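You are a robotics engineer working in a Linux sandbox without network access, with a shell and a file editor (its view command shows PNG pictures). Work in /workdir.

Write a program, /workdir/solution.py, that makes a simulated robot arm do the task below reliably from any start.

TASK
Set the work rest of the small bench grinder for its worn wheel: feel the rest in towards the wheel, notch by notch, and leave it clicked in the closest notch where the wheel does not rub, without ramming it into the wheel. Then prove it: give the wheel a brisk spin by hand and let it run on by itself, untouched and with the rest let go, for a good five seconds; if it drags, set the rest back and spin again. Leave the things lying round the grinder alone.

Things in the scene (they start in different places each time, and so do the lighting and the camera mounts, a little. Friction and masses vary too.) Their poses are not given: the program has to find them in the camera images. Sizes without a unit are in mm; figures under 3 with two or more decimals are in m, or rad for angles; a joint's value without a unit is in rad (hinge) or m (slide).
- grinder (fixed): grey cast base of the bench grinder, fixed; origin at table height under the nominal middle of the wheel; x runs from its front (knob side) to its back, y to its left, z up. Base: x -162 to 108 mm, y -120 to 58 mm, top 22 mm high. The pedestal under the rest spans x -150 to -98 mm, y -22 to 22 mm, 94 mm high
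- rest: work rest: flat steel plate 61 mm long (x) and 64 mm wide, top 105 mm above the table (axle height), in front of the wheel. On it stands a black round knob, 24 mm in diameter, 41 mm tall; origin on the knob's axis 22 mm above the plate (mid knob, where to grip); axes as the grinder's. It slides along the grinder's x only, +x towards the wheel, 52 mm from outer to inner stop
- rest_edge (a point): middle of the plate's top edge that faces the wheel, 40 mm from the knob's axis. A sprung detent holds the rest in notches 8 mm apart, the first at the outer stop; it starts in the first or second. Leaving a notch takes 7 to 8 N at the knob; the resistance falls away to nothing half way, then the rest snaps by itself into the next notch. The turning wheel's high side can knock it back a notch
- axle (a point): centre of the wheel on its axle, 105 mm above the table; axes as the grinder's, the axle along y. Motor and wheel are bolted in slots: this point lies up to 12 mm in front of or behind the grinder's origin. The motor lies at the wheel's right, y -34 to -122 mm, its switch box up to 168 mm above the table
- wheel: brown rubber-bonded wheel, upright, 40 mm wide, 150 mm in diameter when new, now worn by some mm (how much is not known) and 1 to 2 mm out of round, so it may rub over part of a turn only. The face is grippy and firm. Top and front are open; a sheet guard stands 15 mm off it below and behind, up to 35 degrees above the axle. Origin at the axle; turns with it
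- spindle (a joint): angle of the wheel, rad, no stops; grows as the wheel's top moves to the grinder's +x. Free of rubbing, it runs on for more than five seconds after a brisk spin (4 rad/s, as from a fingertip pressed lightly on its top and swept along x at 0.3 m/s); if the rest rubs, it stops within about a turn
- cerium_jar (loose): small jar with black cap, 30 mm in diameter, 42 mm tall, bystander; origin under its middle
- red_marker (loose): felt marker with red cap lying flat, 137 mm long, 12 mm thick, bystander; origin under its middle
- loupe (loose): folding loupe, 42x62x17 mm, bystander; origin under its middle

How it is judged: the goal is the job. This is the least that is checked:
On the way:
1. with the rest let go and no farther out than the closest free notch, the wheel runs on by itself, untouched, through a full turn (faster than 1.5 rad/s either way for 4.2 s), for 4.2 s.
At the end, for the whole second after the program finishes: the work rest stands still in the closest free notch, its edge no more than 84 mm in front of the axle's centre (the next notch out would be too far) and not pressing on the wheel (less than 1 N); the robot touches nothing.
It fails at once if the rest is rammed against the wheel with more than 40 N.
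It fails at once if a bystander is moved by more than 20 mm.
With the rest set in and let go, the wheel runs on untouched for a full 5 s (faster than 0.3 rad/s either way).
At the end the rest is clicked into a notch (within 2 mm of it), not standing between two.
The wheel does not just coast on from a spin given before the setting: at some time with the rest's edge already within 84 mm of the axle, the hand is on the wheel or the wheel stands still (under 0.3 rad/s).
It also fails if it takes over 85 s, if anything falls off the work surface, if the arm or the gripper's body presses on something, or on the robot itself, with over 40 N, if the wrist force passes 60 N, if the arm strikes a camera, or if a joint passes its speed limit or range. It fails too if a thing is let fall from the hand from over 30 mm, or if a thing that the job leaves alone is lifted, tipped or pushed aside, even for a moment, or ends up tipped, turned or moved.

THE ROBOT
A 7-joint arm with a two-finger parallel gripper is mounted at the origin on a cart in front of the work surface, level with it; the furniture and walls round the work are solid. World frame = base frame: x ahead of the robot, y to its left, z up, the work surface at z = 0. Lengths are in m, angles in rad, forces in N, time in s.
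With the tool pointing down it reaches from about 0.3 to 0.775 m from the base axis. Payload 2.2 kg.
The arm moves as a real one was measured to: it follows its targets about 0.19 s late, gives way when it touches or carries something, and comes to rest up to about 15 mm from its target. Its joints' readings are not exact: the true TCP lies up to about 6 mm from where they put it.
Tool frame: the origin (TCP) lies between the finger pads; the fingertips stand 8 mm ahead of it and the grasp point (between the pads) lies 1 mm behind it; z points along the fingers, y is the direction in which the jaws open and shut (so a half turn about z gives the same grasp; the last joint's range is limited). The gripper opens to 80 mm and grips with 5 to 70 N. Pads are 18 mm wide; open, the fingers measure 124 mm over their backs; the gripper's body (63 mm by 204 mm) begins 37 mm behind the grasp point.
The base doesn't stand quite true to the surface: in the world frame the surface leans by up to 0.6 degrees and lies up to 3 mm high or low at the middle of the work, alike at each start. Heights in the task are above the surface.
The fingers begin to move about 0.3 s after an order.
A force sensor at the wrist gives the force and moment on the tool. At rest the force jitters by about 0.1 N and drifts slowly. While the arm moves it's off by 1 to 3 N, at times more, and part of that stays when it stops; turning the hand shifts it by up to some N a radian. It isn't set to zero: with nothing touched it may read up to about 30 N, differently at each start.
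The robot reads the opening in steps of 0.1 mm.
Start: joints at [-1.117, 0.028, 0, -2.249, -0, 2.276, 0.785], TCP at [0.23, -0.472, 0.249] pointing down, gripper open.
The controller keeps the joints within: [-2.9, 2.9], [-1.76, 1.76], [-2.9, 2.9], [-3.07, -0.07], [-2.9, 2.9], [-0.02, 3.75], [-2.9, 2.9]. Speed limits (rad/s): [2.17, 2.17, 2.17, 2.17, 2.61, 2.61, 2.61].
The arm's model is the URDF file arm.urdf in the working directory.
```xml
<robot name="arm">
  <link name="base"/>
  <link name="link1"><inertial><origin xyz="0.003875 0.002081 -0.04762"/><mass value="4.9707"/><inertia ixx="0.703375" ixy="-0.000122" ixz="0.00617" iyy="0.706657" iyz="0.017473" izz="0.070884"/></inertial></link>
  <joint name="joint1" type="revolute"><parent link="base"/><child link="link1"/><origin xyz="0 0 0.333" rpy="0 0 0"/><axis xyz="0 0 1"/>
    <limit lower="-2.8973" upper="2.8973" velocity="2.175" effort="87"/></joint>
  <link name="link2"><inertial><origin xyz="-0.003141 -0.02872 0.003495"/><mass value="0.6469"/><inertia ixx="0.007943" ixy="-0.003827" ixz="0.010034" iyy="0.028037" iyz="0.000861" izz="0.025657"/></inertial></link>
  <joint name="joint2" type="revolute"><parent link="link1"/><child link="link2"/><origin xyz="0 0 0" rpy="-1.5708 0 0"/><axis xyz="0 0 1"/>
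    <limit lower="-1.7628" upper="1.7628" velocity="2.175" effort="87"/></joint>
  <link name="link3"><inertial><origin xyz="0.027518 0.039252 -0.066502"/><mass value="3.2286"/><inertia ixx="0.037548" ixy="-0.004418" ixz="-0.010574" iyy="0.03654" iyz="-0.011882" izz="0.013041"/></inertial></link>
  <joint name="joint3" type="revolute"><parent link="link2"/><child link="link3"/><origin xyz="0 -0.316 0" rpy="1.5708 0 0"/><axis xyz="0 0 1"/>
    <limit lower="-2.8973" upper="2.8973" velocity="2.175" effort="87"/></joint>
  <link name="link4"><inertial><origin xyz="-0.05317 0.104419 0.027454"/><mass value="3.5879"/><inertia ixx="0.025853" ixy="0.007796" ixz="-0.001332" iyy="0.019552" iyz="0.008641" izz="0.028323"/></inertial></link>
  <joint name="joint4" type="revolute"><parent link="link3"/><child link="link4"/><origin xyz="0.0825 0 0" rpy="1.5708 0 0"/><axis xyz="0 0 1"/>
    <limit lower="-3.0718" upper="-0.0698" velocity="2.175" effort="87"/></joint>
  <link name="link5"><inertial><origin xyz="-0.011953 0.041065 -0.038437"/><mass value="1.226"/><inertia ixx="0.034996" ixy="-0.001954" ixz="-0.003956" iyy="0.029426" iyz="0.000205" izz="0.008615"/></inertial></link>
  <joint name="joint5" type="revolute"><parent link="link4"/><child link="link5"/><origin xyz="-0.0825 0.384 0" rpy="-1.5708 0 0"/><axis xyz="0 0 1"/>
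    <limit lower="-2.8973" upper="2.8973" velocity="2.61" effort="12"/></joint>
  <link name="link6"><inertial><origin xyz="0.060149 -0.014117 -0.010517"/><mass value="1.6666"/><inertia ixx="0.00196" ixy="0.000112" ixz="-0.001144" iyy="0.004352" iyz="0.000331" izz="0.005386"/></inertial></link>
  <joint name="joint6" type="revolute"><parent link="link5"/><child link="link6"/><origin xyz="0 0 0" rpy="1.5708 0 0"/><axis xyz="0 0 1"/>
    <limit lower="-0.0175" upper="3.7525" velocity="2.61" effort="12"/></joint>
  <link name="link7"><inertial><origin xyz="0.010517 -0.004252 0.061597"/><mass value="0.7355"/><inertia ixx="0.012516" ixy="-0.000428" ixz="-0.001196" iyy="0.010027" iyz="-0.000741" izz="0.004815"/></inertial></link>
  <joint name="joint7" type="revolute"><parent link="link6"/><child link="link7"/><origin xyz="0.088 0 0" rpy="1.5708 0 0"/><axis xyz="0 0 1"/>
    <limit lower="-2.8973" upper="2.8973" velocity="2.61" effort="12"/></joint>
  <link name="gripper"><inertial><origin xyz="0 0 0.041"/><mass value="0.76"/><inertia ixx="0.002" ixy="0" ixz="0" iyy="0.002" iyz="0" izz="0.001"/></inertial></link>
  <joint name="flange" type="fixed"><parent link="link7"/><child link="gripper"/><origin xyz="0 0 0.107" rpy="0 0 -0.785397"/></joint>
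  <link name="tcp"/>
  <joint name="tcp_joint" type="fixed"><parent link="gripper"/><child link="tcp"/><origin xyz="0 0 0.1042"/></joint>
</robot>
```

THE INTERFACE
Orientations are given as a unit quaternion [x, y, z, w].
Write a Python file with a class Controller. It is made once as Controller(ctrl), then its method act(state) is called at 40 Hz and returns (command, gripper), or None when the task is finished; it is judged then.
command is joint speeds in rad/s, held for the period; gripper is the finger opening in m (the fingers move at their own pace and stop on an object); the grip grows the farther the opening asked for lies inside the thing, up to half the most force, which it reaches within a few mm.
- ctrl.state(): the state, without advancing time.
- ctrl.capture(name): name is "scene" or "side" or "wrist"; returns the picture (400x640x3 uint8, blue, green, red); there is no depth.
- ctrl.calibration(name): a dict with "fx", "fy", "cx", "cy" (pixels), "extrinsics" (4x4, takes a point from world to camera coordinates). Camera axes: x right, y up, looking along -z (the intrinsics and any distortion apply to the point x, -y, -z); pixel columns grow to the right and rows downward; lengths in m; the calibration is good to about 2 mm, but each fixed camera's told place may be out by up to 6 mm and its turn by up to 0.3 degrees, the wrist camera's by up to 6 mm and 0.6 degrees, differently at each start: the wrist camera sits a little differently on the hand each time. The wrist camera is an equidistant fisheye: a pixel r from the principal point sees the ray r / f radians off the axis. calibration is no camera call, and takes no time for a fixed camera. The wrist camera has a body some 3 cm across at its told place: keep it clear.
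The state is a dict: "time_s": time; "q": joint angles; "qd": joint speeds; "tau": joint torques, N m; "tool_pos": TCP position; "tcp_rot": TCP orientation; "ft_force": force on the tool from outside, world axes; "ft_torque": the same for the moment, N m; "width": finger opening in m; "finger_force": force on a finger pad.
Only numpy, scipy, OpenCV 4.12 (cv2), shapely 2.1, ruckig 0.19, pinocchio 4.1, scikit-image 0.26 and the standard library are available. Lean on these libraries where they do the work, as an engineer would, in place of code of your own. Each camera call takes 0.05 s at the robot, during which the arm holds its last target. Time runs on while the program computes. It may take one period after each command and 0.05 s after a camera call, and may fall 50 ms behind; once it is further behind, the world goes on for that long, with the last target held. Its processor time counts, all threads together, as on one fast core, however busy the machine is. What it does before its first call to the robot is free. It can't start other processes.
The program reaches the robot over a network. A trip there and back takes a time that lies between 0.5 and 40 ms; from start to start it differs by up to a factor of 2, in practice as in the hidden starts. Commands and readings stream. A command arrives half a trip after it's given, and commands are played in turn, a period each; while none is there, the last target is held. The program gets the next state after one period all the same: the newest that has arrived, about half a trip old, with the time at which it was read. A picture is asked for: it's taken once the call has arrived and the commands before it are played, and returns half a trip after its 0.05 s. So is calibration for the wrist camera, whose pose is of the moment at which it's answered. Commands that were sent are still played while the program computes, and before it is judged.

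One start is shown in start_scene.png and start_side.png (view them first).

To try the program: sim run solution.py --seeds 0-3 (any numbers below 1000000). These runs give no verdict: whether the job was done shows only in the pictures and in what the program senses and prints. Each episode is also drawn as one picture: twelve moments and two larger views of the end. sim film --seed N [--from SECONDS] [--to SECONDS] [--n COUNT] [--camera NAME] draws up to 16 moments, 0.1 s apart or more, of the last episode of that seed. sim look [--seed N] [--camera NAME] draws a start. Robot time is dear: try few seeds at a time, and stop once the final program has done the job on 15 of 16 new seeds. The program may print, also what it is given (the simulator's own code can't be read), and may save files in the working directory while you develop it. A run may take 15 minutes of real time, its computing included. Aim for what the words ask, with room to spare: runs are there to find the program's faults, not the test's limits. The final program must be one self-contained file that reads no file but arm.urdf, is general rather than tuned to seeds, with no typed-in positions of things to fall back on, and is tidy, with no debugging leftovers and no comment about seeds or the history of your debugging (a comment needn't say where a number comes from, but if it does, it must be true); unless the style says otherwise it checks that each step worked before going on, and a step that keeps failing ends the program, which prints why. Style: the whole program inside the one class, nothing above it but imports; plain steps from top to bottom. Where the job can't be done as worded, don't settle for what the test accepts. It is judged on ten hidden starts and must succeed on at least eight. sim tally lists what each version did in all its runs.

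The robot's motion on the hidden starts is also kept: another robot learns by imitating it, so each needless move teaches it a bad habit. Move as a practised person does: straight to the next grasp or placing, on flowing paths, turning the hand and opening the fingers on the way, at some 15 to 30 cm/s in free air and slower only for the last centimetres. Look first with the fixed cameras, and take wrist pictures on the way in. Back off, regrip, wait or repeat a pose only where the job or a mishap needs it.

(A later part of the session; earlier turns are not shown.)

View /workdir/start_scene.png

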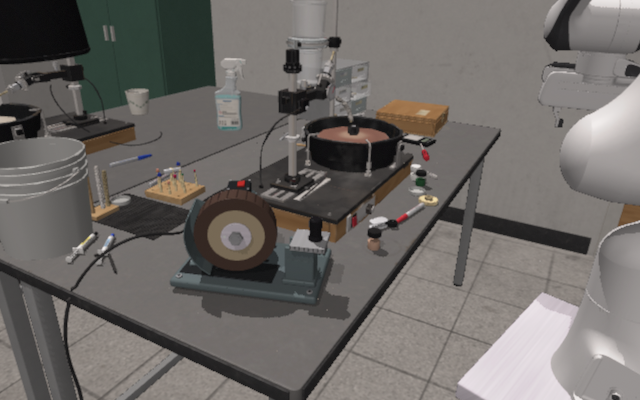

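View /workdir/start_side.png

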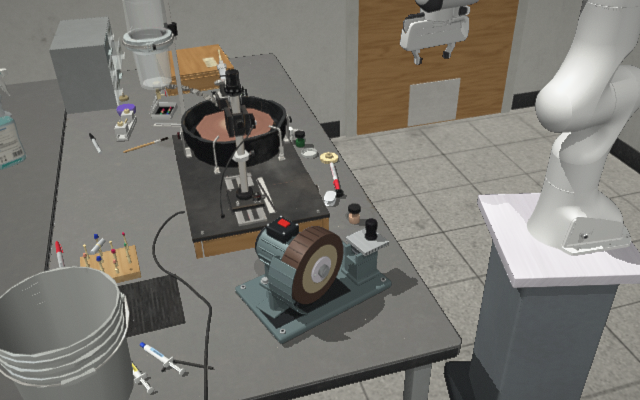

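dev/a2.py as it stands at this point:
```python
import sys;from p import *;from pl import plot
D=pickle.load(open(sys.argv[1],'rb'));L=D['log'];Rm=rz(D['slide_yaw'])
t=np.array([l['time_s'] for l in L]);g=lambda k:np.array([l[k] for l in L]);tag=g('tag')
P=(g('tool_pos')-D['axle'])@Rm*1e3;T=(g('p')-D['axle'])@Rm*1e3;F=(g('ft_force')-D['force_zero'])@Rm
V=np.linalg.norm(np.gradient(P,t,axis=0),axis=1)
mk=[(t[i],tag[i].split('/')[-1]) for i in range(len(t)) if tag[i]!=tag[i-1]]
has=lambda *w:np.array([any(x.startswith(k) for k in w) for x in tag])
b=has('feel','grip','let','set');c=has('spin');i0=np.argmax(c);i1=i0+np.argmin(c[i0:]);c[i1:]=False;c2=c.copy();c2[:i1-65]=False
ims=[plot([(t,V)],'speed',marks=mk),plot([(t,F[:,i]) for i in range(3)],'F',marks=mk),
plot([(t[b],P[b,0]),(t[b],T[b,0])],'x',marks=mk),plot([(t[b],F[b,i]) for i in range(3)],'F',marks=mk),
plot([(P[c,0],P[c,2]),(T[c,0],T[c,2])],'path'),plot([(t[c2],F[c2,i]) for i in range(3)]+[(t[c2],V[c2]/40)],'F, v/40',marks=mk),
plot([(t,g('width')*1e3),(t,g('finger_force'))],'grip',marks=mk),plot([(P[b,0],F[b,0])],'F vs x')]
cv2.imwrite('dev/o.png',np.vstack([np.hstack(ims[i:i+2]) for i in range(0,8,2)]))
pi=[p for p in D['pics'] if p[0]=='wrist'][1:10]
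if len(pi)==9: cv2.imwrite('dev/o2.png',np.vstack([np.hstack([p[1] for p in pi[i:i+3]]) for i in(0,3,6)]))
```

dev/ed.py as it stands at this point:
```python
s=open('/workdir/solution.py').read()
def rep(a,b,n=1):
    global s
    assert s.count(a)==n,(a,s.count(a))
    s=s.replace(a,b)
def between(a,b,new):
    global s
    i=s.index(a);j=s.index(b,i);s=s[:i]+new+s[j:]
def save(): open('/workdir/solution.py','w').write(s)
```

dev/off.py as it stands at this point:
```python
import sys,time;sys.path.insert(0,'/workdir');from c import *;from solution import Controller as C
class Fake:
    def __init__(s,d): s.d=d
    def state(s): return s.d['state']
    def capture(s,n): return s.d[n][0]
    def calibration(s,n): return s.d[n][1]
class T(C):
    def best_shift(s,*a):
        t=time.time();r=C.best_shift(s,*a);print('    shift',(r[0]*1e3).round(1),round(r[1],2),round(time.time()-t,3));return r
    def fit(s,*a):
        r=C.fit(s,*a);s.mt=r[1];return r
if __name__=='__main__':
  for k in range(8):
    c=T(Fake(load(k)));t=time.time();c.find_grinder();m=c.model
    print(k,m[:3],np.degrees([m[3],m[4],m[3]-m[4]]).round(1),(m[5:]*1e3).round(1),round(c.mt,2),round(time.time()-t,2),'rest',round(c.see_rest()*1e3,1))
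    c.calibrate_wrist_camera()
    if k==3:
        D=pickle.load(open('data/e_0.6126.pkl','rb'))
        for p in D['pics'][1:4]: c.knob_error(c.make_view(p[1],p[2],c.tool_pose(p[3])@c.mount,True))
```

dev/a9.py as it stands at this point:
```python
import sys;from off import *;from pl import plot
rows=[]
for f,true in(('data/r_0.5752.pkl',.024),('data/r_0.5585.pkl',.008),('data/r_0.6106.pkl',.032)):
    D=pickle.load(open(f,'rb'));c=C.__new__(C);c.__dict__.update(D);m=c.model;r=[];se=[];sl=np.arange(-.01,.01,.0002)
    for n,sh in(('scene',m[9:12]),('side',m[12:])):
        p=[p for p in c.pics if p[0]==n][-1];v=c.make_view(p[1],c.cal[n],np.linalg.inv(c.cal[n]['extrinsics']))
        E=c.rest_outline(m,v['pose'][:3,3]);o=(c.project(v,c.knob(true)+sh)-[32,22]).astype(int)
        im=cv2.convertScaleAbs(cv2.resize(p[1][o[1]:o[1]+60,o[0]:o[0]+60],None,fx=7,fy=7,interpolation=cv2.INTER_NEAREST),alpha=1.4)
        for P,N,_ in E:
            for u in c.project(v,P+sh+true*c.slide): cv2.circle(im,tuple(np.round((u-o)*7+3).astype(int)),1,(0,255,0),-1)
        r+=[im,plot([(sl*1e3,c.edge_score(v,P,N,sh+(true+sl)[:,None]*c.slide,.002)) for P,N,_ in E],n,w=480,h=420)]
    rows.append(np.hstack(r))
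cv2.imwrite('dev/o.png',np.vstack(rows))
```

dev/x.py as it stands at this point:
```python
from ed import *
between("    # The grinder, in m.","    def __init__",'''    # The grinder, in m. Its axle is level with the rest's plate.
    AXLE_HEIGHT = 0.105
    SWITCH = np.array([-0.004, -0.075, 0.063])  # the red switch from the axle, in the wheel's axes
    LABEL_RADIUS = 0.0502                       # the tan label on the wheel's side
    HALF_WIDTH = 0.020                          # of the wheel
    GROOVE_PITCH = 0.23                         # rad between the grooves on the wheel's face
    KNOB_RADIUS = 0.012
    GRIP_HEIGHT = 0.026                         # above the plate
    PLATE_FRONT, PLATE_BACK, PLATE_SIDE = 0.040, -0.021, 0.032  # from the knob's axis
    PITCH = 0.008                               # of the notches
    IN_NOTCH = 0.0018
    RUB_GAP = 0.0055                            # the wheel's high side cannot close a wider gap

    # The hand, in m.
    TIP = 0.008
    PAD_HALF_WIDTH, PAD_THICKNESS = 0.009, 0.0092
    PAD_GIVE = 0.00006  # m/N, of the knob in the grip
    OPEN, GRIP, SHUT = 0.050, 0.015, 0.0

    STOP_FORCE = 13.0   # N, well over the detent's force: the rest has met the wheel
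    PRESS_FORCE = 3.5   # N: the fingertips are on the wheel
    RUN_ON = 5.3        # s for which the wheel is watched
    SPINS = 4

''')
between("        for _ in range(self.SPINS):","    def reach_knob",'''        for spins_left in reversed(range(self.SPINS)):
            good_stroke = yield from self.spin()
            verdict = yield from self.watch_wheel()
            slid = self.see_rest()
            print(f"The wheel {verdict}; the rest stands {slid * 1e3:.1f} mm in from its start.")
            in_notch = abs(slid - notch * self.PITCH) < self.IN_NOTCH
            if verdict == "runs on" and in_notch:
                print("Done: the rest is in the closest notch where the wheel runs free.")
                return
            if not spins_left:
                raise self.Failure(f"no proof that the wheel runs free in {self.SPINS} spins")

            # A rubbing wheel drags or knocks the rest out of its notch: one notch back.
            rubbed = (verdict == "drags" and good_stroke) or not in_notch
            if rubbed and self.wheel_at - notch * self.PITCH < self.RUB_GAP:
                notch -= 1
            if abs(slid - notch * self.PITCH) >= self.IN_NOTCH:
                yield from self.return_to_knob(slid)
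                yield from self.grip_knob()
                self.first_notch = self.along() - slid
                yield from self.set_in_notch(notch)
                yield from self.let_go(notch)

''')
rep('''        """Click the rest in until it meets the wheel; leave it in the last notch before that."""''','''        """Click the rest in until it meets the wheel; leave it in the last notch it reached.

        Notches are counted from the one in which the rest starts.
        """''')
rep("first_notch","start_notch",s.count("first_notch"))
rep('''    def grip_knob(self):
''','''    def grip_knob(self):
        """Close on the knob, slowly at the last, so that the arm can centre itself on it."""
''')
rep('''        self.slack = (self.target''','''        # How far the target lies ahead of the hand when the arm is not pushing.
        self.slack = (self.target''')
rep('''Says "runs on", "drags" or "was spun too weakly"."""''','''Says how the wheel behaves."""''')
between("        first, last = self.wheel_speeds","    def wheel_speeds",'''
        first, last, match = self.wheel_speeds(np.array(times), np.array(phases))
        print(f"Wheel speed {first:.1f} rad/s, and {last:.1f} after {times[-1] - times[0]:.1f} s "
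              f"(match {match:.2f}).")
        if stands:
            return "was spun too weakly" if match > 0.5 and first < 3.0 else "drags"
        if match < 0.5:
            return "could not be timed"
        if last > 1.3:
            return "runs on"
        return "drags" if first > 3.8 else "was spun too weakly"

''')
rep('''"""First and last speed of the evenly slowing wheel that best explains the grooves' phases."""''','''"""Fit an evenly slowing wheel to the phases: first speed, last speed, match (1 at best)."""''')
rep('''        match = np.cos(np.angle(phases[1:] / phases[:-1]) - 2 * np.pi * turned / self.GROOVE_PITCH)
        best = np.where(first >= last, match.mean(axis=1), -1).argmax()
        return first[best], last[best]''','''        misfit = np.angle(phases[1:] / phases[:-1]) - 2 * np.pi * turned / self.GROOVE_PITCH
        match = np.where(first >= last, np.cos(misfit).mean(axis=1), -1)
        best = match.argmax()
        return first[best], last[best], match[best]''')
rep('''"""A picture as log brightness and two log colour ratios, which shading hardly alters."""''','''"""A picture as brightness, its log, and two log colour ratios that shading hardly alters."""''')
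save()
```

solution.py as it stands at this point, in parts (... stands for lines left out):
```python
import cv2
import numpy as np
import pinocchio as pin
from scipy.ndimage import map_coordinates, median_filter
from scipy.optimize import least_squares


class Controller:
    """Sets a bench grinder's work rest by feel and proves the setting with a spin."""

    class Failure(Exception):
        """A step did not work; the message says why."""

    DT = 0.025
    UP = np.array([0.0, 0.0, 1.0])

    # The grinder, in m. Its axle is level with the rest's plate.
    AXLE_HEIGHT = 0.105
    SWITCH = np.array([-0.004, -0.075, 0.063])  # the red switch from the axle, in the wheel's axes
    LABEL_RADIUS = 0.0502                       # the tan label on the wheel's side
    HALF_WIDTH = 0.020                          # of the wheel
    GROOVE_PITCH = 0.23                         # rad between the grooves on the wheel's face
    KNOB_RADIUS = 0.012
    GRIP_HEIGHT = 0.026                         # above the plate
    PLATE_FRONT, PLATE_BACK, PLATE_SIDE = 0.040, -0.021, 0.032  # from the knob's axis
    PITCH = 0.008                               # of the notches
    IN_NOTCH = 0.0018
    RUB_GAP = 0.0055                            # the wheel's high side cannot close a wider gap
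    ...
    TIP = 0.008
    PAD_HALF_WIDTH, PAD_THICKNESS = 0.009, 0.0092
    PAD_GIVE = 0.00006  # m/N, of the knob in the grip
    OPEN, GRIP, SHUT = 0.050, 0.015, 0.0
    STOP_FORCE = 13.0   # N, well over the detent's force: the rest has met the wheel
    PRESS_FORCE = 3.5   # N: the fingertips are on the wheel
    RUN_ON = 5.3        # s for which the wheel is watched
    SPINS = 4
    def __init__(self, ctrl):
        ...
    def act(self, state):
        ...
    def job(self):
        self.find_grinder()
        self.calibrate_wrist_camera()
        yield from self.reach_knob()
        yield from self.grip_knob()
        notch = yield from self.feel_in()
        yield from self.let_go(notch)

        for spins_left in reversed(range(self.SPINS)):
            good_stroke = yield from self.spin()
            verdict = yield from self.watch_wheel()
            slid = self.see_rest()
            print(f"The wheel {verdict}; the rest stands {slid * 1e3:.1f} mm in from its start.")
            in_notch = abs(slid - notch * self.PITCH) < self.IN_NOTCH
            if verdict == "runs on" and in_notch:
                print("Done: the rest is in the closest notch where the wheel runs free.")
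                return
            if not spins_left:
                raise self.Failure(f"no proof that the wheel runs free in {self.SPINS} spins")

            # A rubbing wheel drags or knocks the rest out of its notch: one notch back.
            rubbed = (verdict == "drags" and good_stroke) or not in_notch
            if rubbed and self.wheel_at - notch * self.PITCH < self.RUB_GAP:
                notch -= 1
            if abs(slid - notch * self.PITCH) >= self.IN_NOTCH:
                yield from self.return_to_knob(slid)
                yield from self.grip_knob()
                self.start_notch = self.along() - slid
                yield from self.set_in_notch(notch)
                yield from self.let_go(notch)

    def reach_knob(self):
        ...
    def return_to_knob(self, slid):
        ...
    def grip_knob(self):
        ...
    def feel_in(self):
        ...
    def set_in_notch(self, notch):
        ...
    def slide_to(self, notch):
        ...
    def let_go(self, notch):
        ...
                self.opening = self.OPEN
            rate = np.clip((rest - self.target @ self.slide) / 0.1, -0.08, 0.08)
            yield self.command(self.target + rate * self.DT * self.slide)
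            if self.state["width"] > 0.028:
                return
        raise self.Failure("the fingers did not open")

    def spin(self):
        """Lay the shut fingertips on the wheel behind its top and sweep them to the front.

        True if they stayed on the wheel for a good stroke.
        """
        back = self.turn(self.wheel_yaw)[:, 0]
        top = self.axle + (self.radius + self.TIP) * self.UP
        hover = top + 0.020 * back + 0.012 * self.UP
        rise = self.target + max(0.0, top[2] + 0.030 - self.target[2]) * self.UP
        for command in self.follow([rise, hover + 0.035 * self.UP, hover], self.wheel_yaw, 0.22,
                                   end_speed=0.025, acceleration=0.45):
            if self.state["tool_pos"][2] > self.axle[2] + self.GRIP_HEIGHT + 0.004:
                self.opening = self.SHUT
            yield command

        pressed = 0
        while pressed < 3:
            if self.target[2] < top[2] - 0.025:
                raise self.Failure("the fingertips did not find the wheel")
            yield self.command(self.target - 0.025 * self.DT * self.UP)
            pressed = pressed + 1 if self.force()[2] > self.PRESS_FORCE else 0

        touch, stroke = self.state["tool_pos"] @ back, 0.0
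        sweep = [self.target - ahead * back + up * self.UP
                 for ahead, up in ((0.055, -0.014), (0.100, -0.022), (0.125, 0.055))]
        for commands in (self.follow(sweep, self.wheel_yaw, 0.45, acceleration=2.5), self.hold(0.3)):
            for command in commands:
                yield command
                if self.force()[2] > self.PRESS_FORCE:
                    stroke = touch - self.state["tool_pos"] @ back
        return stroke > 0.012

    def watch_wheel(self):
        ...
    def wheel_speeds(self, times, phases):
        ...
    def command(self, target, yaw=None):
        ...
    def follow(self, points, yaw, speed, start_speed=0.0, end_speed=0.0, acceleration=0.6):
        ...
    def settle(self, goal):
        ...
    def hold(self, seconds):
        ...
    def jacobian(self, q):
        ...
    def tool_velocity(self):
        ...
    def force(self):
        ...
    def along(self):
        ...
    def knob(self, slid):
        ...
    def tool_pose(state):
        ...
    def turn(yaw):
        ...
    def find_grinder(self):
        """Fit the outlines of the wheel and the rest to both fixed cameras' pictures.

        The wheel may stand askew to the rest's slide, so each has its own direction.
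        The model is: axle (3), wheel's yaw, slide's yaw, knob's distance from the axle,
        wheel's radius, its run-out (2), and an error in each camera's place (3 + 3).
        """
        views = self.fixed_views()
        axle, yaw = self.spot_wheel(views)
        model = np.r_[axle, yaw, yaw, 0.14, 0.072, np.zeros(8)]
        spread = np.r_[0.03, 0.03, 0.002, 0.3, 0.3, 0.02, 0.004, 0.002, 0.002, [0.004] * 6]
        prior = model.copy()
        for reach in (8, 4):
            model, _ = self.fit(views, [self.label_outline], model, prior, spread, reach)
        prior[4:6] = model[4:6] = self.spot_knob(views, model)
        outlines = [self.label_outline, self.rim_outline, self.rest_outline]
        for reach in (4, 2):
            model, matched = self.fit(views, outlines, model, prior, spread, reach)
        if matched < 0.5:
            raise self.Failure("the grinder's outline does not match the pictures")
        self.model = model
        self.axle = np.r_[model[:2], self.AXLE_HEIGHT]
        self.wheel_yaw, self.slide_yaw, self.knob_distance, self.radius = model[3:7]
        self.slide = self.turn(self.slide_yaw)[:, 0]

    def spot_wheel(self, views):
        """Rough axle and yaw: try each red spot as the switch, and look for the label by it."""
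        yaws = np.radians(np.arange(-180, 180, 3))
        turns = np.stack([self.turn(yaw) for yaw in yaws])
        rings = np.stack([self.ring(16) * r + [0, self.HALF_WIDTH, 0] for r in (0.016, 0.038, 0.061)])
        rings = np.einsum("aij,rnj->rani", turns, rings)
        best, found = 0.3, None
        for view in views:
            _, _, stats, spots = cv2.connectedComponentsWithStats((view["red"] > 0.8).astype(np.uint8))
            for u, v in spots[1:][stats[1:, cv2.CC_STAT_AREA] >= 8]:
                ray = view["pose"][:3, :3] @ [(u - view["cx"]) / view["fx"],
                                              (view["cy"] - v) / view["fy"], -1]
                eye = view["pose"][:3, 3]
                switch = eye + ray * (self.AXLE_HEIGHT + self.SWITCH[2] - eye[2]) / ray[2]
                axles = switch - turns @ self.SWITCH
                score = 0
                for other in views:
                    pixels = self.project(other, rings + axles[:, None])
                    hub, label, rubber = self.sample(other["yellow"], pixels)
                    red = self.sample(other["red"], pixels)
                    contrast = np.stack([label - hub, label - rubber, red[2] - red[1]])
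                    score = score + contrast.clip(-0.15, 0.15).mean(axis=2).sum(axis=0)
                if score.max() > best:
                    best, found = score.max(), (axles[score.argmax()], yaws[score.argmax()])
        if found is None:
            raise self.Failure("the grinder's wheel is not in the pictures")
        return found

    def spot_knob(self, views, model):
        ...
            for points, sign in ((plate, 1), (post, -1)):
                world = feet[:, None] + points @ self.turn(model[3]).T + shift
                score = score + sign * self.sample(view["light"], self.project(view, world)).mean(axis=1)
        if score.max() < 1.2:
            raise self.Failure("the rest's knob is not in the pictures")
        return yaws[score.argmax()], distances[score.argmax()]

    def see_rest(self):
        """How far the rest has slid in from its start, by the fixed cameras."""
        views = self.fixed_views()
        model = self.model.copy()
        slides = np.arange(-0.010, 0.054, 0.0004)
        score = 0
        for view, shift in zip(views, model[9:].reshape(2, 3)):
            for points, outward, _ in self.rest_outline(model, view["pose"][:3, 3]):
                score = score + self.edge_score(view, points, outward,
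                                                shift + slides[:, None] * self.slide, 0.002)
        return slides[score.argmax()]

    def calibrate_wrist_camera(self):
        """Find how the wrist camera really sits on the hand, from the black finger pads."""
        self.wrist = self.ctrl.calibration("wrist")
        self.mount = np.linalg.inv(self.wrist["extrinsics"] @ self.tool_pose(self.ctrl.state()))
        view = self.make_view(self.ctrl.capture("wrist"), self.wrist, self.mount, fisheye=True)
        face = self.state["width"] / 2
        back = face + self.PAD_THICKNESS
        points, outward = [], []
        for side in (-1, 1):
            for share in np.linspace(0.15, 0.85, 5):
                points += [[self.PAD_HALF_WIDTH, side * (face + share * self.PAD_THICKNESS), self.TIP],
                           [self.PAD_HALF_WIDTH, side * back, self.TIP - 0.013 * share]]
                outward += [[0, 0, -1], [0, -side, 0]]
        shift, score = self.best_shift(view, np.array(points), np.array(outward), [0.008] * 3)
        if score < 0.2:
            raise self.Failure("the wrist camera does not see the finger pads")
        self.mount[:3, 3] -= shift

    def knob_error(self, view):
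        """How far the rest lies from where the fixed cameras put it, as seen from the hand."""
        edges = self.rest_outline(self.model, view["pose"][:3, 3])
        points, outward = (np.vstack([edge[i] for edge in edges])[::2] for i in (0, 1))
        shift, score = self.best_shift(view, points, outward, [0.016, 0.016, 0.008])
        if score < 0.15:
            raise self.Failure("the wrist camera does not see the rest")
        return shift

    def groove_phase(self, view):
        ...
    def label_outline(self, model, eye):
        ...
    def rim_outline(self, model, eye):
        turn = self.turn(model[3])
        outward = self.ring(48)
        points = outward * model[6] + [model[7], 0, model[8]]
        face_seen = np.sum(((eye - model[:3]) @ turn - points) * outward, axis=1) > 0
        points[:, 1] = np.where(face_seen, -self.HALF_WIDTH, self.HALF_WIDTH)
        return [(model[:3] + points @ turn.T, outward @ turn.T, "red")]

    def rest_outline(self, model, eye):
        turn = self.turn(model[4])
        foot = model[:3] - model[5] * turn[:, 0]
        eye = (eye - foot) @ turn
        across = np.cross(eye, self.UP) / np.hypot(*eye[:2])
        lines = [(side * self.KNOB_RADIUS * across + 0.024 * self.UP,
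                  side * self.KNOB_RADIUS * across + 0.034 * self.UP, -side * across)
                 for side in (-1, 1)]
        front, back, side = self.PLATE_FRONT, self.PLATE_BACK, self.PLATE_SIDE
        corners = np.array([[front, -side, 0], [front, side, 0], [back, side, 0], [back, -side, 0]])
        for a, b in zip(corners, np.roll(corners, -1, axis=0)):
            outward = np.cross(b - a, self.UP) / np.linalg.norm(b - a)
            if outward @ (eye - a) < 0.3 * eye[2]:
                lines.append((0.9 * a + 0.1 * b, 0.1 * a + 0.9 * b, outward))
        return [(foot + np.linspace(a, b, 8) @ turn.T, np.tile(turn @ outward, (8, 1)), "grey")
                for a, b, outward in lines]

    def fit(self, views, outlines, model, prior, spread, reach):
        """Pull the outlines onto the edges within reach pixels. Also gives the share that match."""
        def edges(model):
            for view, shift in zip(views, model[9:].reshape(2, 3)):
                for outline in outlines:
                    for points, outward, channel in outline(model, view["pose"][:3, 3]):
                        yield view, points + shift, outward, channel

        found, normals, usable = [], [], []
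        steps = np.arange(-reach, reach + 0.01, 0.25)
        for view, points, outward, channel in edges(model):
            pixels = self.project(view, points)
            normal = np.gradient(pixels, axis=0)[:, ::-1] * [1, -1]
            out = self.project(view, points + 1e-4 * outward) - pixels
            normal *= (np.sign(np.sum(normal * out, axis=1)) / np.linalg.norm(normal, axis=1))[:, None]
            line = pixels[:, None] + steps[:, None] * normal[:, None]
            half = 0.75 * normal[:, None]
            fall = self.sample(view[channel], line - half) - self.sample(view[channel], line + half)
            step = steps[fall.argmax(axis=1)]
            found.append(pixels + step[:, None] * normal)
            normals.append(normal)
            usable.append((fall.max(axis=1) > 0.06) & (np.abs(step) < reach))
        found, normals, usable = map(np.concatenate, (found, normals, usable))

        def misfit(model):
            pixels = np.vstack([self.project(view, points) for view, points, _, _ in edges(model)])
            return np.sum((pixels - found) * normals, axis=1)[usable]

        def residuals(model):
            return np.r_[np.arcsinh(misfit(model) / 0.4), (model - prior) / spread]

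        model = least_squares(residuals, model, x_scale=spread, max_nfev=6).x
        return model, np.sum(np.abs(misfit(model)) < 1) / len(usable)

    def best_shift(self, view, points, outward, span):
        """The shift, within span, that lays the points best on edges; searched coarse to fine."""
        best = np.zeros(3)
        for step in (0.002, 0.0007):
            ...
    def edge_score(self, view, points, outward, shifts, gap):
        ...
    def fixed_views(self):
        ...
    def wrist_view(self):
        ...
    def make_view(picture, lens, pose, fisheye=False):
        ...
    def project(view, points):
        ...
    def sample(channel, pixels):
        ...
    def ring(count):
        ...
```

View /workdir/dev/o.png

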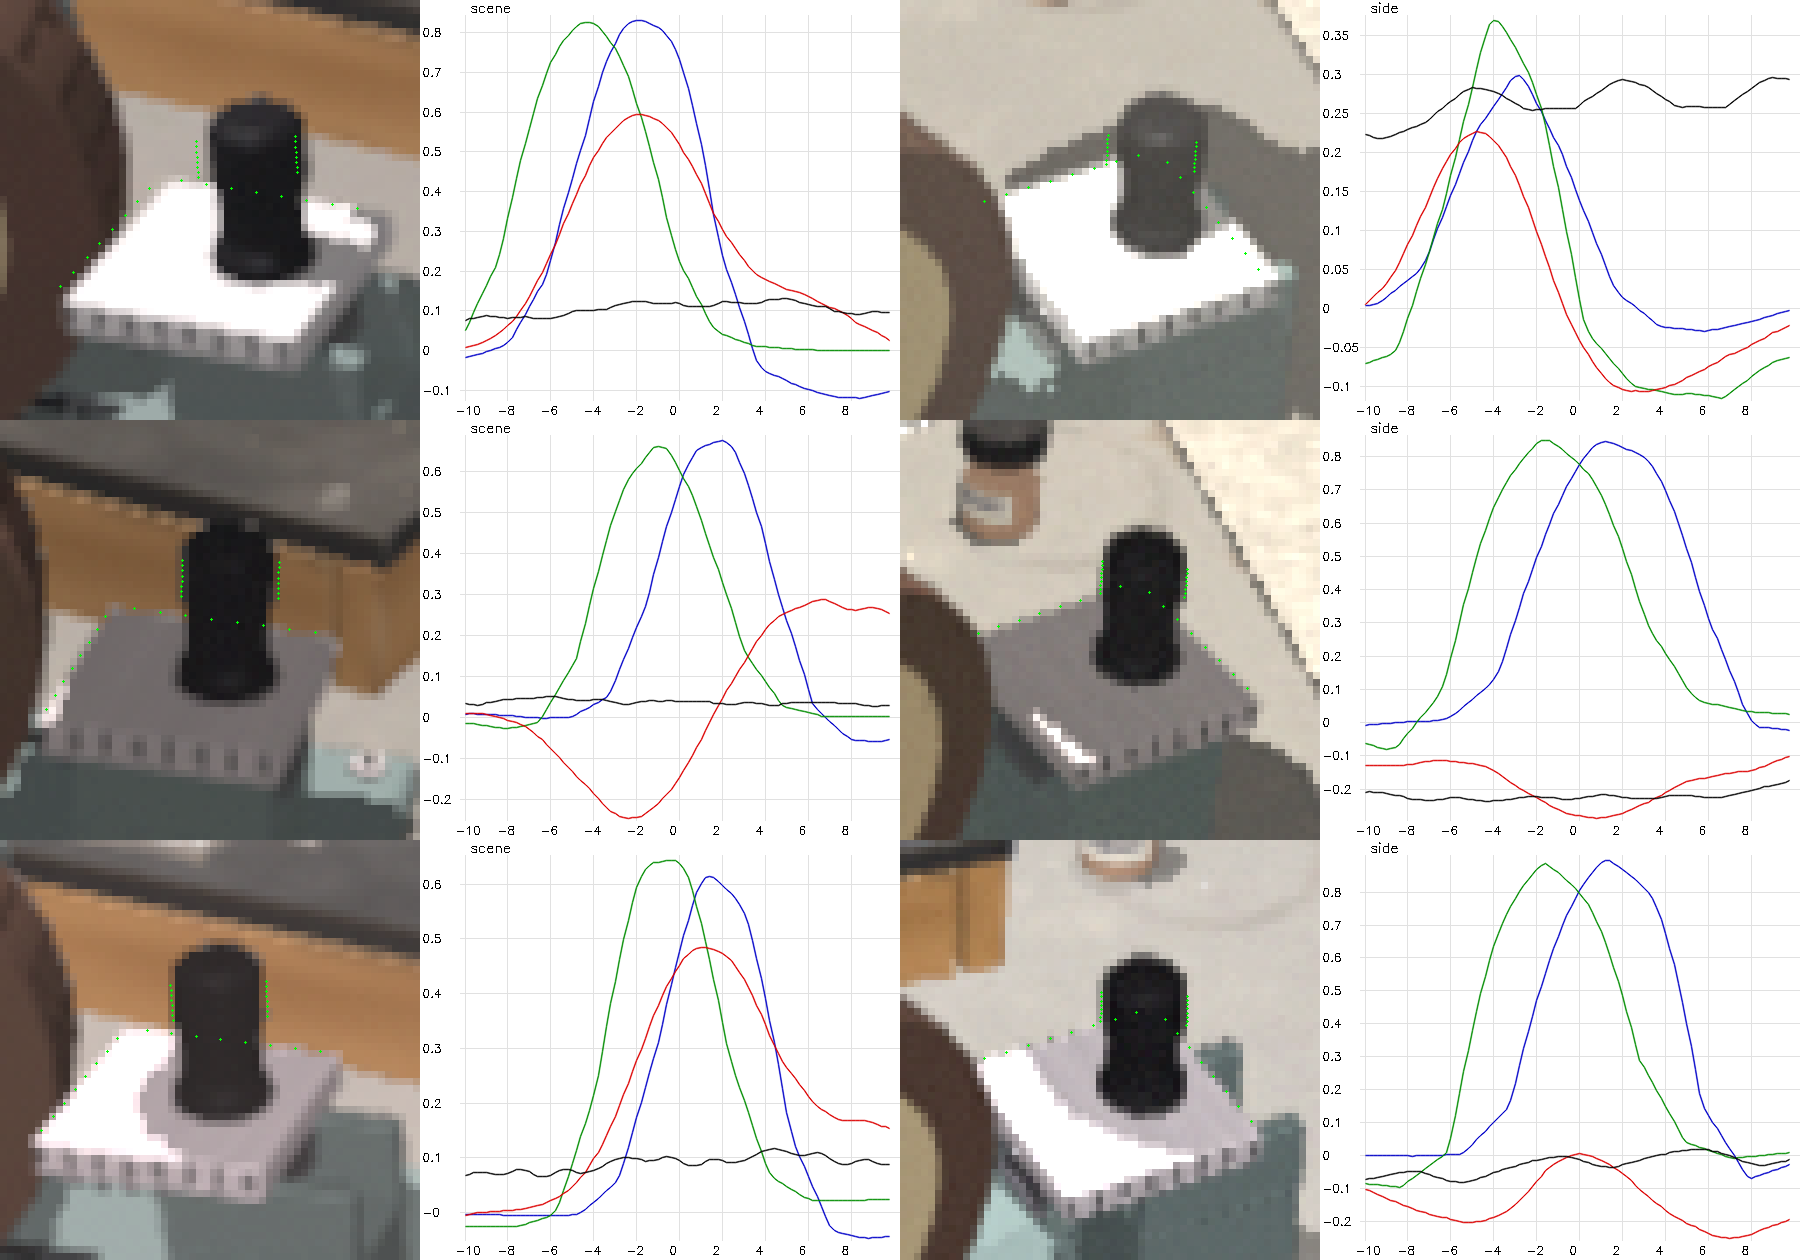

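```bash
cd /workdir; python dev/a2.py data/r_0.5752.pkl; cp dev/o.png dev/o3.png; sed -i "s/for f,true in(.*/for f,true in(('data\/r_0.5752.pkl',0),('data\/r_0.5585.pkl',0)):/; s/if p\[0\]==n\]\[-1\]/if p[0]==n][0]/" dev/a9.py; python dev/a9.py
```

View /workdir/dev/o3.png

View /workdir/dev/o.png

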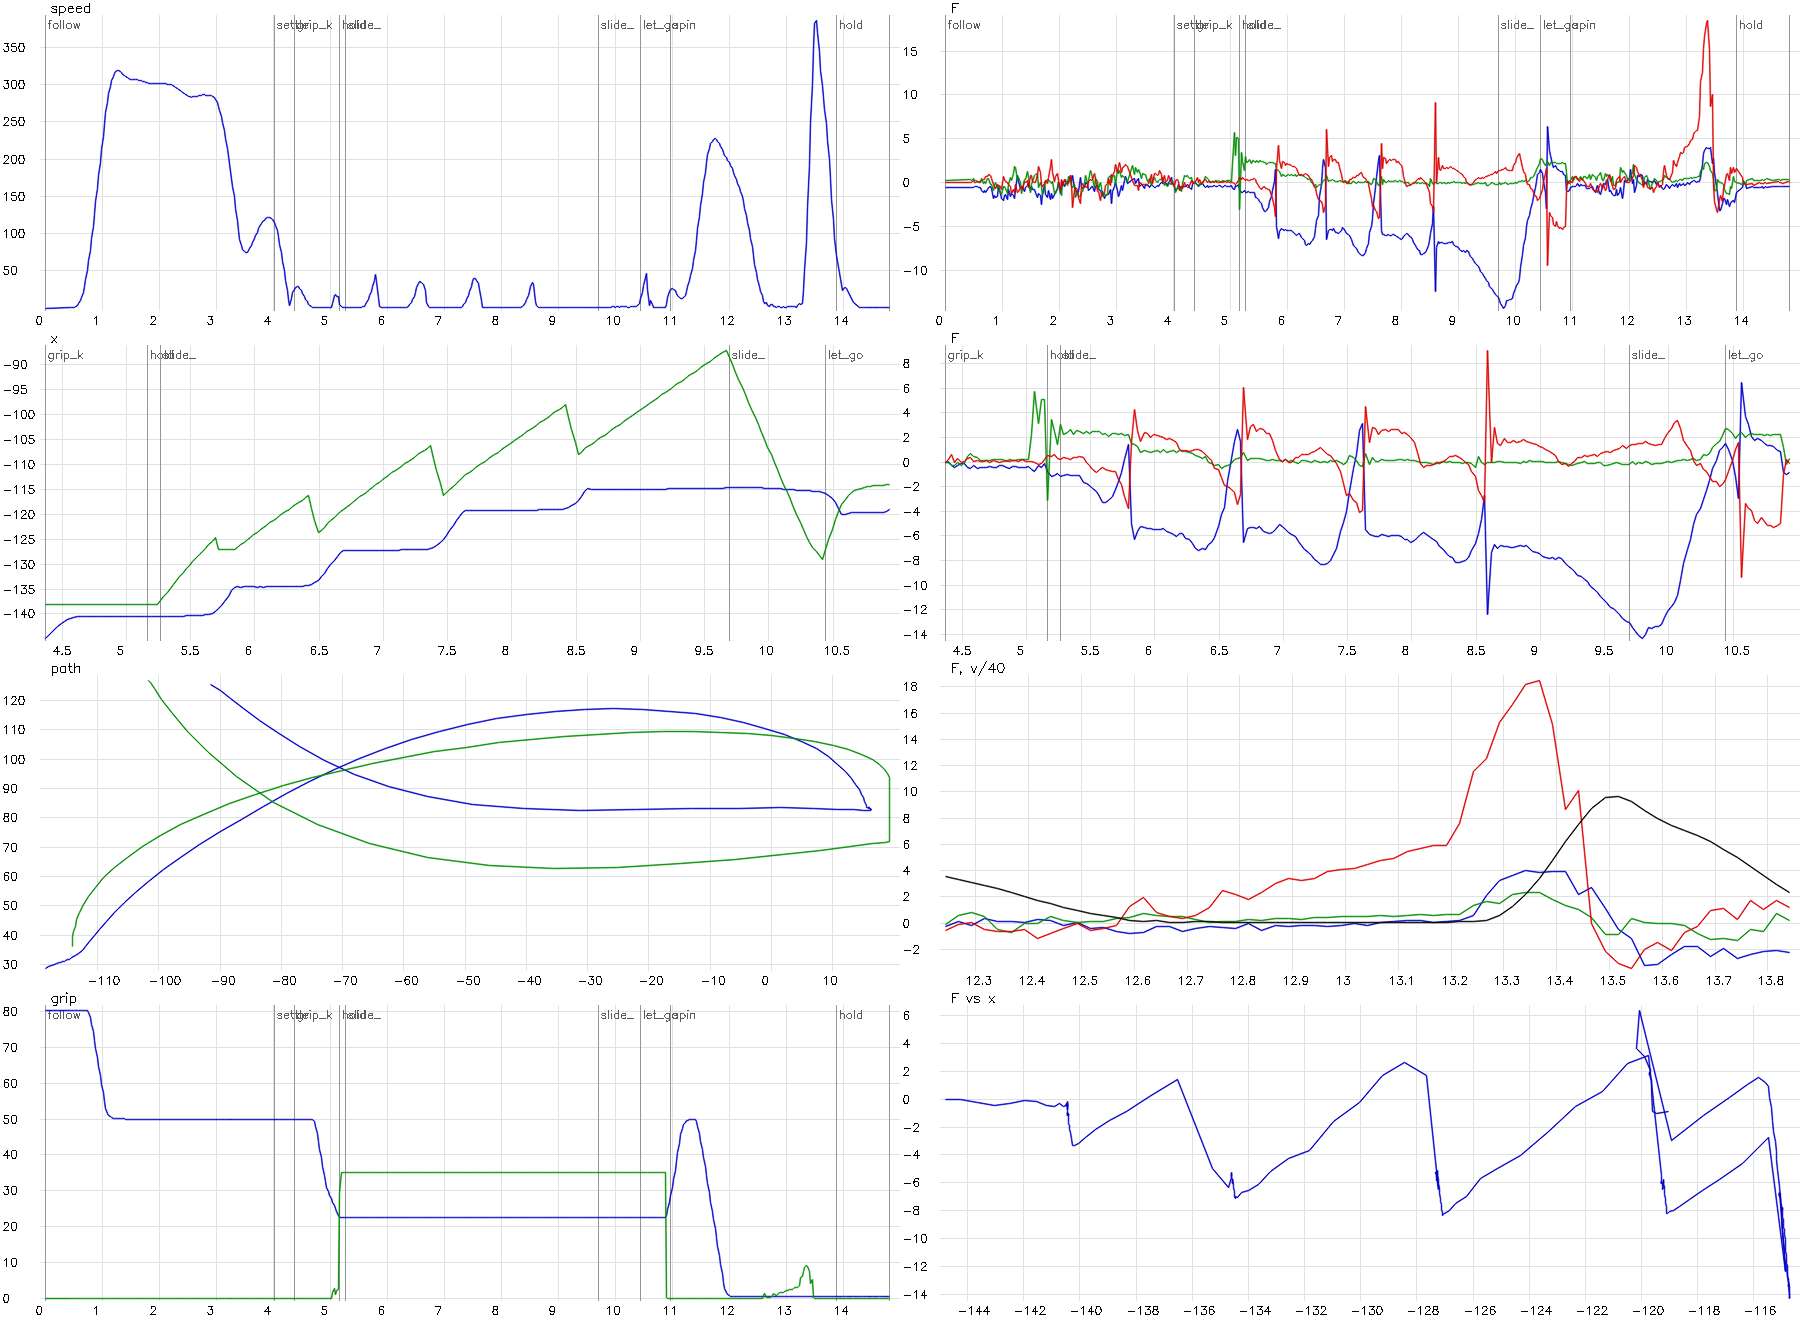

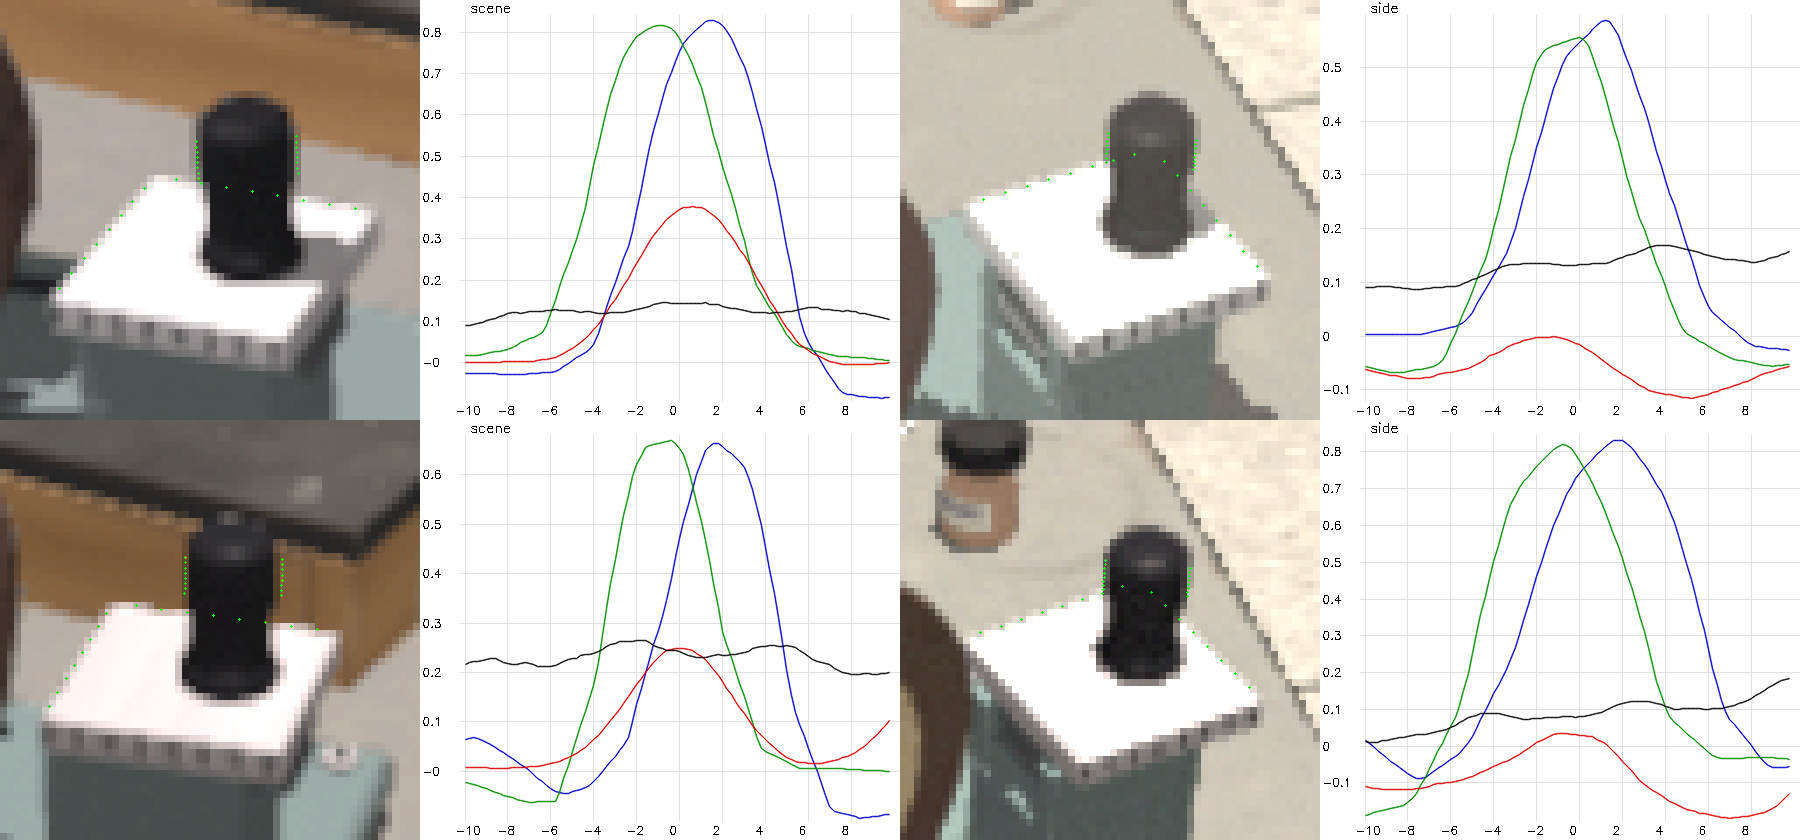

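```bash
cd /workdir; cat > dev/x.py <<'E'
from ed import *
between("        notch = yield from self.feel_in()","    def reach_knob",'''        notch = yield from self.feel_in()
        yield from self.set_in_notch(notch)
        yield from self.let_go(notch)

        for spins_left in reversed(range(self.SPINS)):
            good_stroke = yield from self.spin()
            verdict = yield from self.watch_wheel()
            slid = self.see_rest()
            print(f"The wheel {verdict}; the rest stands at {slid * 1e3:.1f} mm.")
            in_notch = abs(slid - notch) < self.IN_NOTCH
            if verdict == "runs on" and in_notch:
                print("Done: the rest is in the closest notch where the wheel runs free.")
                return
            if not spins_left:
                raise self.Failure(f"no proof that the wheel runs free in {self.SPINS} spins")

            # A rubbing wheel drags or knocks the rest out of its notch: one notch back.
            rubbed = (verdict == "drags" and good_stroke) or slid < notch - self.IN_NOTCH
            if rubbed and self.wheel_at - notch < self.RUB_GAP:
                notch -= self.PITCH
            if abs(slid - notch) >= self.IN_NOTCH:
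                yield from self.return_to_knob(slid)
                yield from self.grip_knob(slid)
                yield from self.set_in_notch(notch)
                yield from self.let_go(notch)

''')
rep("        yield from self.grip_knob()\n","        yield from self.grip_knob(0.0)\n")
rep("def grip_knob(self):","def grip_knob(self, slid):")
between("        # How far the target lies ahead","    def spin(self)",'''        # The hand's place, and its target's when it is not pushing, with the rest at its start.
        self.hand_zero = self.along() - slid
        self.target_zero = self.hand_zero + (self.target - self.state["tool_pos"]) @ self.slide

    def feel_in(self):
        """Click the rest in until it meets the wheel. Gives the last notch that it reached."""
        felt = []
        goal = self.PITCH
        while (yield from self.slide_to(goal, felt)):
            if goal > self.TRAVEL:
                raise self.Failure("the hand went farther than the rest can slide")
            goal = self.last_notch(felt) + self.PITCH
        self.wheel_at = felt[-1][0]
        notch = self.last_notch(felt)
        edge = self.knob_distance - self.PLATE_FRONT - self.wheel_at
        print(f"The rest met the wheel at {self.wheel_at * 1e3:.1f} mm, its edge {edge * 1e3:.1f} mm "
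              f"from the axle; the last notch is at {notch * 1e3:.1f} mm.")
        if abs(edge - self.radius) > 0.012:
            raise self.Failure("the rest stopped, but not where the wheel is")
        return notch

    def last_notch(self, felt):
        """The last notch reached, or all but reached, from the resistance felt along the way.

        The rest need not have started in a notch, so the detent's sawtooth is fitted to it.
        """
        slid, resistance = np.array(felt).T
        places = np.arange(0.0002, max(slid[-1] - 0.0003, 0.0004), 0.0001)
        resistance = np.interp(places, np.maximum.accumulate(slid), resistance)
        notches = slid[-1] + 0.0013 - np.arange(0, self.PITCH, 0.0001)
        past = (places - notches[:, None]) % self.PITCH
        sawtooth = np.interp(past, [0, self.PITCH - 0.0006, self.PITCH], self.DETENT)
        return notches[np.abs(sawtooth - resistance).sum(axis=1).argmin()]

    def set_in_notch(self, notch):
        """Draw the rest back to the notch, unless it is there already."""
        if abs(self.along() - self.hand_zero - notch) > 0.0014:
            if not (yield from self.slide_to(notch, [])):
                raise self.Failure("the rest would not go into its notch")

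    def slide_to(self, goal, felt):
        """Slide the gripped rest to a notch nearby, noting places and resistances in felt.

        False if something stops it first. The arm is soft: its target leads until the detent
        gives and then falls back, so that the arm does not spring on through the next notch.
        """
        start = self.along() - self.hand_zero
        way = np.sign(goal - start)
        for _ in range(200):
            slid, force = self.along() - self.hand_zero, self.force()
            resistance = -way * force @ self.slide
            speed = way * self.tool_velocity() @ self.slide
            felt.append((slid, resistance))
            if way * (goal - slid) < 0.0007:
                return True
            if resistance > self.STOP_FORCE and speed < 0.004:
                return False
            if speed > 0.008 and way * (slid - start) > 0.001:
                lead = way * (self.target @ self.slide - self.target_zero - goal)
                rate = np.clip((0.003 - lead) / self.DT, -0.10, 0.025)
            else:
                rate = np.interp(resistance, [-3, 0, 6], [0.06, 0.035, 0.018])
            sideways = force - (force @ self.slide) * self.slide
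            give = 0.0015 * np.clip(sideways, -8, 8)
            yield self.command(self.target + (way * rate * self.slide + give) * self.DT)
        raise self.Failure("the rest neither moved nor resisted")

    def let_go(self, notch):
        """Take the load off the knob while the fingers open."""
        for tick in range(60):
            if tick == 4:
                self.opening = self.OPEN
            lead = self.target @ self.slide - self.target_zero - notch
            yield self.command(self.target - np.clip(lead / 0.1, -0.08, 0.08) * self.DT * self.slide)
            if self.state["width"] > 0.028:
                return
        raise self.Failure("the fingers did not open")

''')
rep("    IN_NOTCH = 0.0018\n","    TRAVEL = 0.052\n    DETENT = (8.0, -3.0, 8.0)                   # N: leaving a notch, nearing the next, and in it\n    IN_NOTCH = 0.0019\n")
rep('''proves the setting with a spin."""''','''proves the setting with a spin.

    Places of the rest (slid, notch) are measured towards the wheel from where it starts.
    """''')
between("        model = np.r_[axle, yaw, yaw","    def spot_wheel",'''        self.model = np.r_[axle, yaw, yaw, 0.14, 0.072, np.zeros(8)]
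        spread = np.r_[0.03, 0.03, 0.002, 0.3, 0.3, 0.02, 0.004, 0.002, 0.002, [0.004] * 6]
        prior = self.model.copy()
        for reach in (8, 4):
            self.fit(views, [self.label_outline], prior, spread, reach)
        prior[4:6] = self.model[4:6] = self.spot_knob(views, self.model)
        outlines = [self.label_outline, self.rim_outline, self.knob_outline, self.plate_outline]
        for reach in (4, 2):
            matched = self.fit(views, outlines, prior, spread, reach)
        if matched < 0.5:
            raise self.Failure("the grinder's outline does not match the pictures")
        self.axle = np.r_[self.model[:2], self.AXLE_HEIGHT]
        self.wheel_yaw, self.slide_yaw, self.knob_distance, self.radius = self.model[3:7]
        self.slide = self.turn(self.slide_yaw)[:, 0]

''')
between("    def see_rest","    def calibrate_wrist",'''    def see_rest(self):
        """How far the rest has slid in from its start, by the fixed cameras."""
        slides = np.arange(-0.016, self.TRAVEL + 0.002, 0.0002)
        scores = []
        for view, shift in zip(self.fixed_views(), self.model[9:].reshape(2, 3)):
            for points, outward, _ in self.knob_outline(self.model, view["pose"][:3, 3]):
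                scores.append(self.edge_score(view, points, outward,
                                              shift + slides[:, None] * self.slide, 0.002))
        score = np.mean(scores, axis=0)
        if score.max() < 0.15:
            raise self.Failure("the fixed cameras do not see the knob")
        return slides[score > 0.8 * score.max()].mean()

''')
rep('''        edges = self.rest_outline(self.model, view["pose"][:3, 3])
''','''        eye = view["pose"][:3, 3]
        edges = self.knob_outline(self.model, eye) + self.plate_outline(self.model, eye)
''')
between("    def rest_outline","        def edges(model)",'''    def knob_outline(self, model, eye):
        foot = model[:3] - model[5] * self.turn(model[4])[:, 0]
        across = np.cross(eye - foot, self.UP)
        across /= np.linalg.norm(across)
        axis = foot + np.linspace(0.024, 0.034, 8)[:, None] * self.UP
        return [(axis + side * self.KNOB_RADIUS * across, np.tile(-side * across, (8, 1)), "grey")
                for side in (-1, 1)]

    def plate_outline(self, model, eye):
        """The plate's far edges; they are chosen by self.model, which stays the same during a fit."""
        front, back, side = self.PLATE_FRONT, self.PLATE_BACK, self.PLATE_SIDE
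        corners = np.array([[front, -side, 0], [front, side, 0], [back, side, 0], [back, -side, 0]])
        eye = (eye - self.model[:3]) @ self.turn(self.model[4]) + [self.model[5], 0, 0]
        turn = self.turn(model[4])
        edges = []
        for a, b in zip(corners, np.roll(corners, -1, axis=0)):
            outward = np.cross(b - a, self.UP) / np.linalg.norm(b - a)
            if outward @ (eye - a) < 0.3 * eye[2]:
                points = np.linspace(0.9 * a + 0.1 * b, 0.1 * a + 0.9 * b, 8) - [model[5], 0, 0]
                edges.append((model[:3] + points @ turn.T, np.tile(turn @ outward, (8, 1)), "grey"))
        return edges

    def fit(self, views, outlines, prior, spread, reach):
        """Pull the model's outlines onto edges within reach pixels. Gives the share that match."""
''')
rep("for view, points, outward, channel in edges(model):","for view, points, outward, channel in edges(self.model):")
rep('''        model = least_squares(residuals, model, x_scale=spread, max_nfev=6).x
        return model, np.sum(np.abs(misfit(model)) < 1) / len(usable)''','''        model = least_squares(residuals, self.model, x_scale=spread, max_nfev=6).x
        matched = np.sum(np.abs(misfit(model)) < 1) / len(usable)
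        self.model = model
        return matched''')
save()
E
python dev/x.py; sed -i 's/s.mt=r\[1\]/s.mt=r/; s/range(8):/range(9):/' dev/off.py; python dev/off.py | grep -v shift
cat > dev/a10.py <<'E'
import glob;from off import *
for f in sorted(glob.glob('data/r_*.pkl')):
    D=pickle.load(open(f,'rb'));c=C.__new__(C);c.__dict__.update(D);L=c.log
    i0=[i for i,l in enumerate(L) if l['tag'].startswith('grip')][0];F0=L[i0]['ft_force']
    L=[l for l in L if l['tag'].startswith('feel_i/slide')];r=-np.array([l['ft_force']-F0 for l in L])@c.slide;x=np.array([l['tool_pos'] for l in L])@c.slide-6e-5*r;x-=x[0]
    n=np.argmax(r>13)+1 if r.max()>13 else len(r);felt=list(zip(x,r))[:n];out=[];goal=.008
    for i in range(n):
        if goal-x[i]<.0007: k=c.last_notch(felt[:i+1]);out.append(round(k*1e3,1));goal=k+.008
    seen=[]
    for j in range(len([p for p in c.pics if p[0]=='scene'])):
        c.ctrl=Fake({nm:([p for p in c.pics if p[0]==nm][j][1],c.cal[nm]) for nm in('scene','side')})
        try: seen.append(round(c.see_rest()*1e3,1))
        except C.Failure: seen.append(None)
    print(f,np.array(out),'wheel %.1f notch %.1f'%(x[n-1]*1e3,c.last_notch(felt)*1e3),'seen',np.array(seen,float))
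E
python dev/a10.py
```

```text
0 [0.5998 0.217  0.1039] [52.1 37.7 14.4] [141.1  71.8  -0.8  -0.1   2.    0.3  -4.4  -2.   -0.4  -0.1] 0.9 0.36 rest 0.2
1 [0.5585 0.21   0.1055] [43.7 29.3 14.3] [131.3  72.    1.7   0.4   0.6   1.2  -0.2  -0.6  -1.2   2.2] 0.86 0.35 rest 0.3
2 [0.5826 0.2261 0.1028] [32.9 18.6 14.3] [150.4  72.3   1.9  -1.3  -5.6  -0.1  -3.4   5.6  -0.1  -5.5] 0.87 0.3 rest 0.1
3 [0.6089 0.2199 0.1036] [31.2 16.9 14.3] [147.8  72.1  -0.6  -1.8  -1.6  -4.1  -0.6   1.7   4.   -5.1] 0.89 0.25 rest 0.2
4 [0.6086 0.2681 0.1049] [37.4 22.8 14.6] [137.6  71.6   1.3  -1.7   1.4   1.1   0.4  -1.4  -1.2  -0.7] 0.92 0.24 rest 0.1
5 [0.6106 0.2321 0.105 ] [39.1 24.7 14.4] [152.5  72.   -1.1   0.1   1.6  -0.    2.3  -1.6  -0.1  -2.3] 0.87 0.27 rest 0.1
6 [0.6288 0.2426 0.1042] [32.9 18.4 14.4] [142.9  71.9  -1.   -1.1  -1.5   1.3   1.2   1.5  -1.5  -4.4] 0.88 0.29 rest 0.1
7 [0.5992 0.279  0.104 ] [36.  21.5 14.5] [135.7  72.1   1.    1.1  -1.7  -1.5  -4.2   1.6   1.4  -0. ] 0.9 0.26 rest 0.2
8 [0.5857 0.2175 0.1047] [49.7 35.3 14.4] [149.1  71.7   2.2  -0.7  -0.3  -3.5  -0.3   0.3   3.4  -0.8] 0.9 0.25 rest 0.1
data/r_0.5585.pkl [ 8.5 16.3] wheel 16.1 notch 16.2 seen [ 0.3 16.5  8.2]
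data/r_0.5752.pkl [ 5.1 13.2 21.1] wheel 25.0 notch 21.2 seen [ 0.1 20.8]
data/r_0.5826.pkl [ 8.2 16.2 24.1 32. ] wheel 36.4 notch 32.1 seen [ 0.1 31.4 32.1]
data/r_0.5992.pkl [ 8.3 16.4] wheel 20.4 notch 16.5 seen [ 0.2 16.3]
data/r_0.5998.pkl [ 8.1 16.1 24.2] wheel 23.7 notch 24.1 seen [ 0.2 23.6 16. ]
data/r_0.6086.pkl [ 8.2 16. ] wheel 22.8 notch 24.0 seen [ 0.1 16.2]
data/r_0.6089.pkl [ 8.2 16.2 24.2 32.2] wheel 31.8 notch 32.2 seen [ 0.2 31.9 31.9 23.  24. ]
data/r_0.6106.pkl [ 8.3 16.3 24.2 32.3] wheel 35.1 notch 32.2 seen [ 0.1 32.1]
data/r_0.6288.pkl [ 8.3 16.1 24.2] wheel 26.2 notch 24.3 seen [ 0.1 24.1]
```

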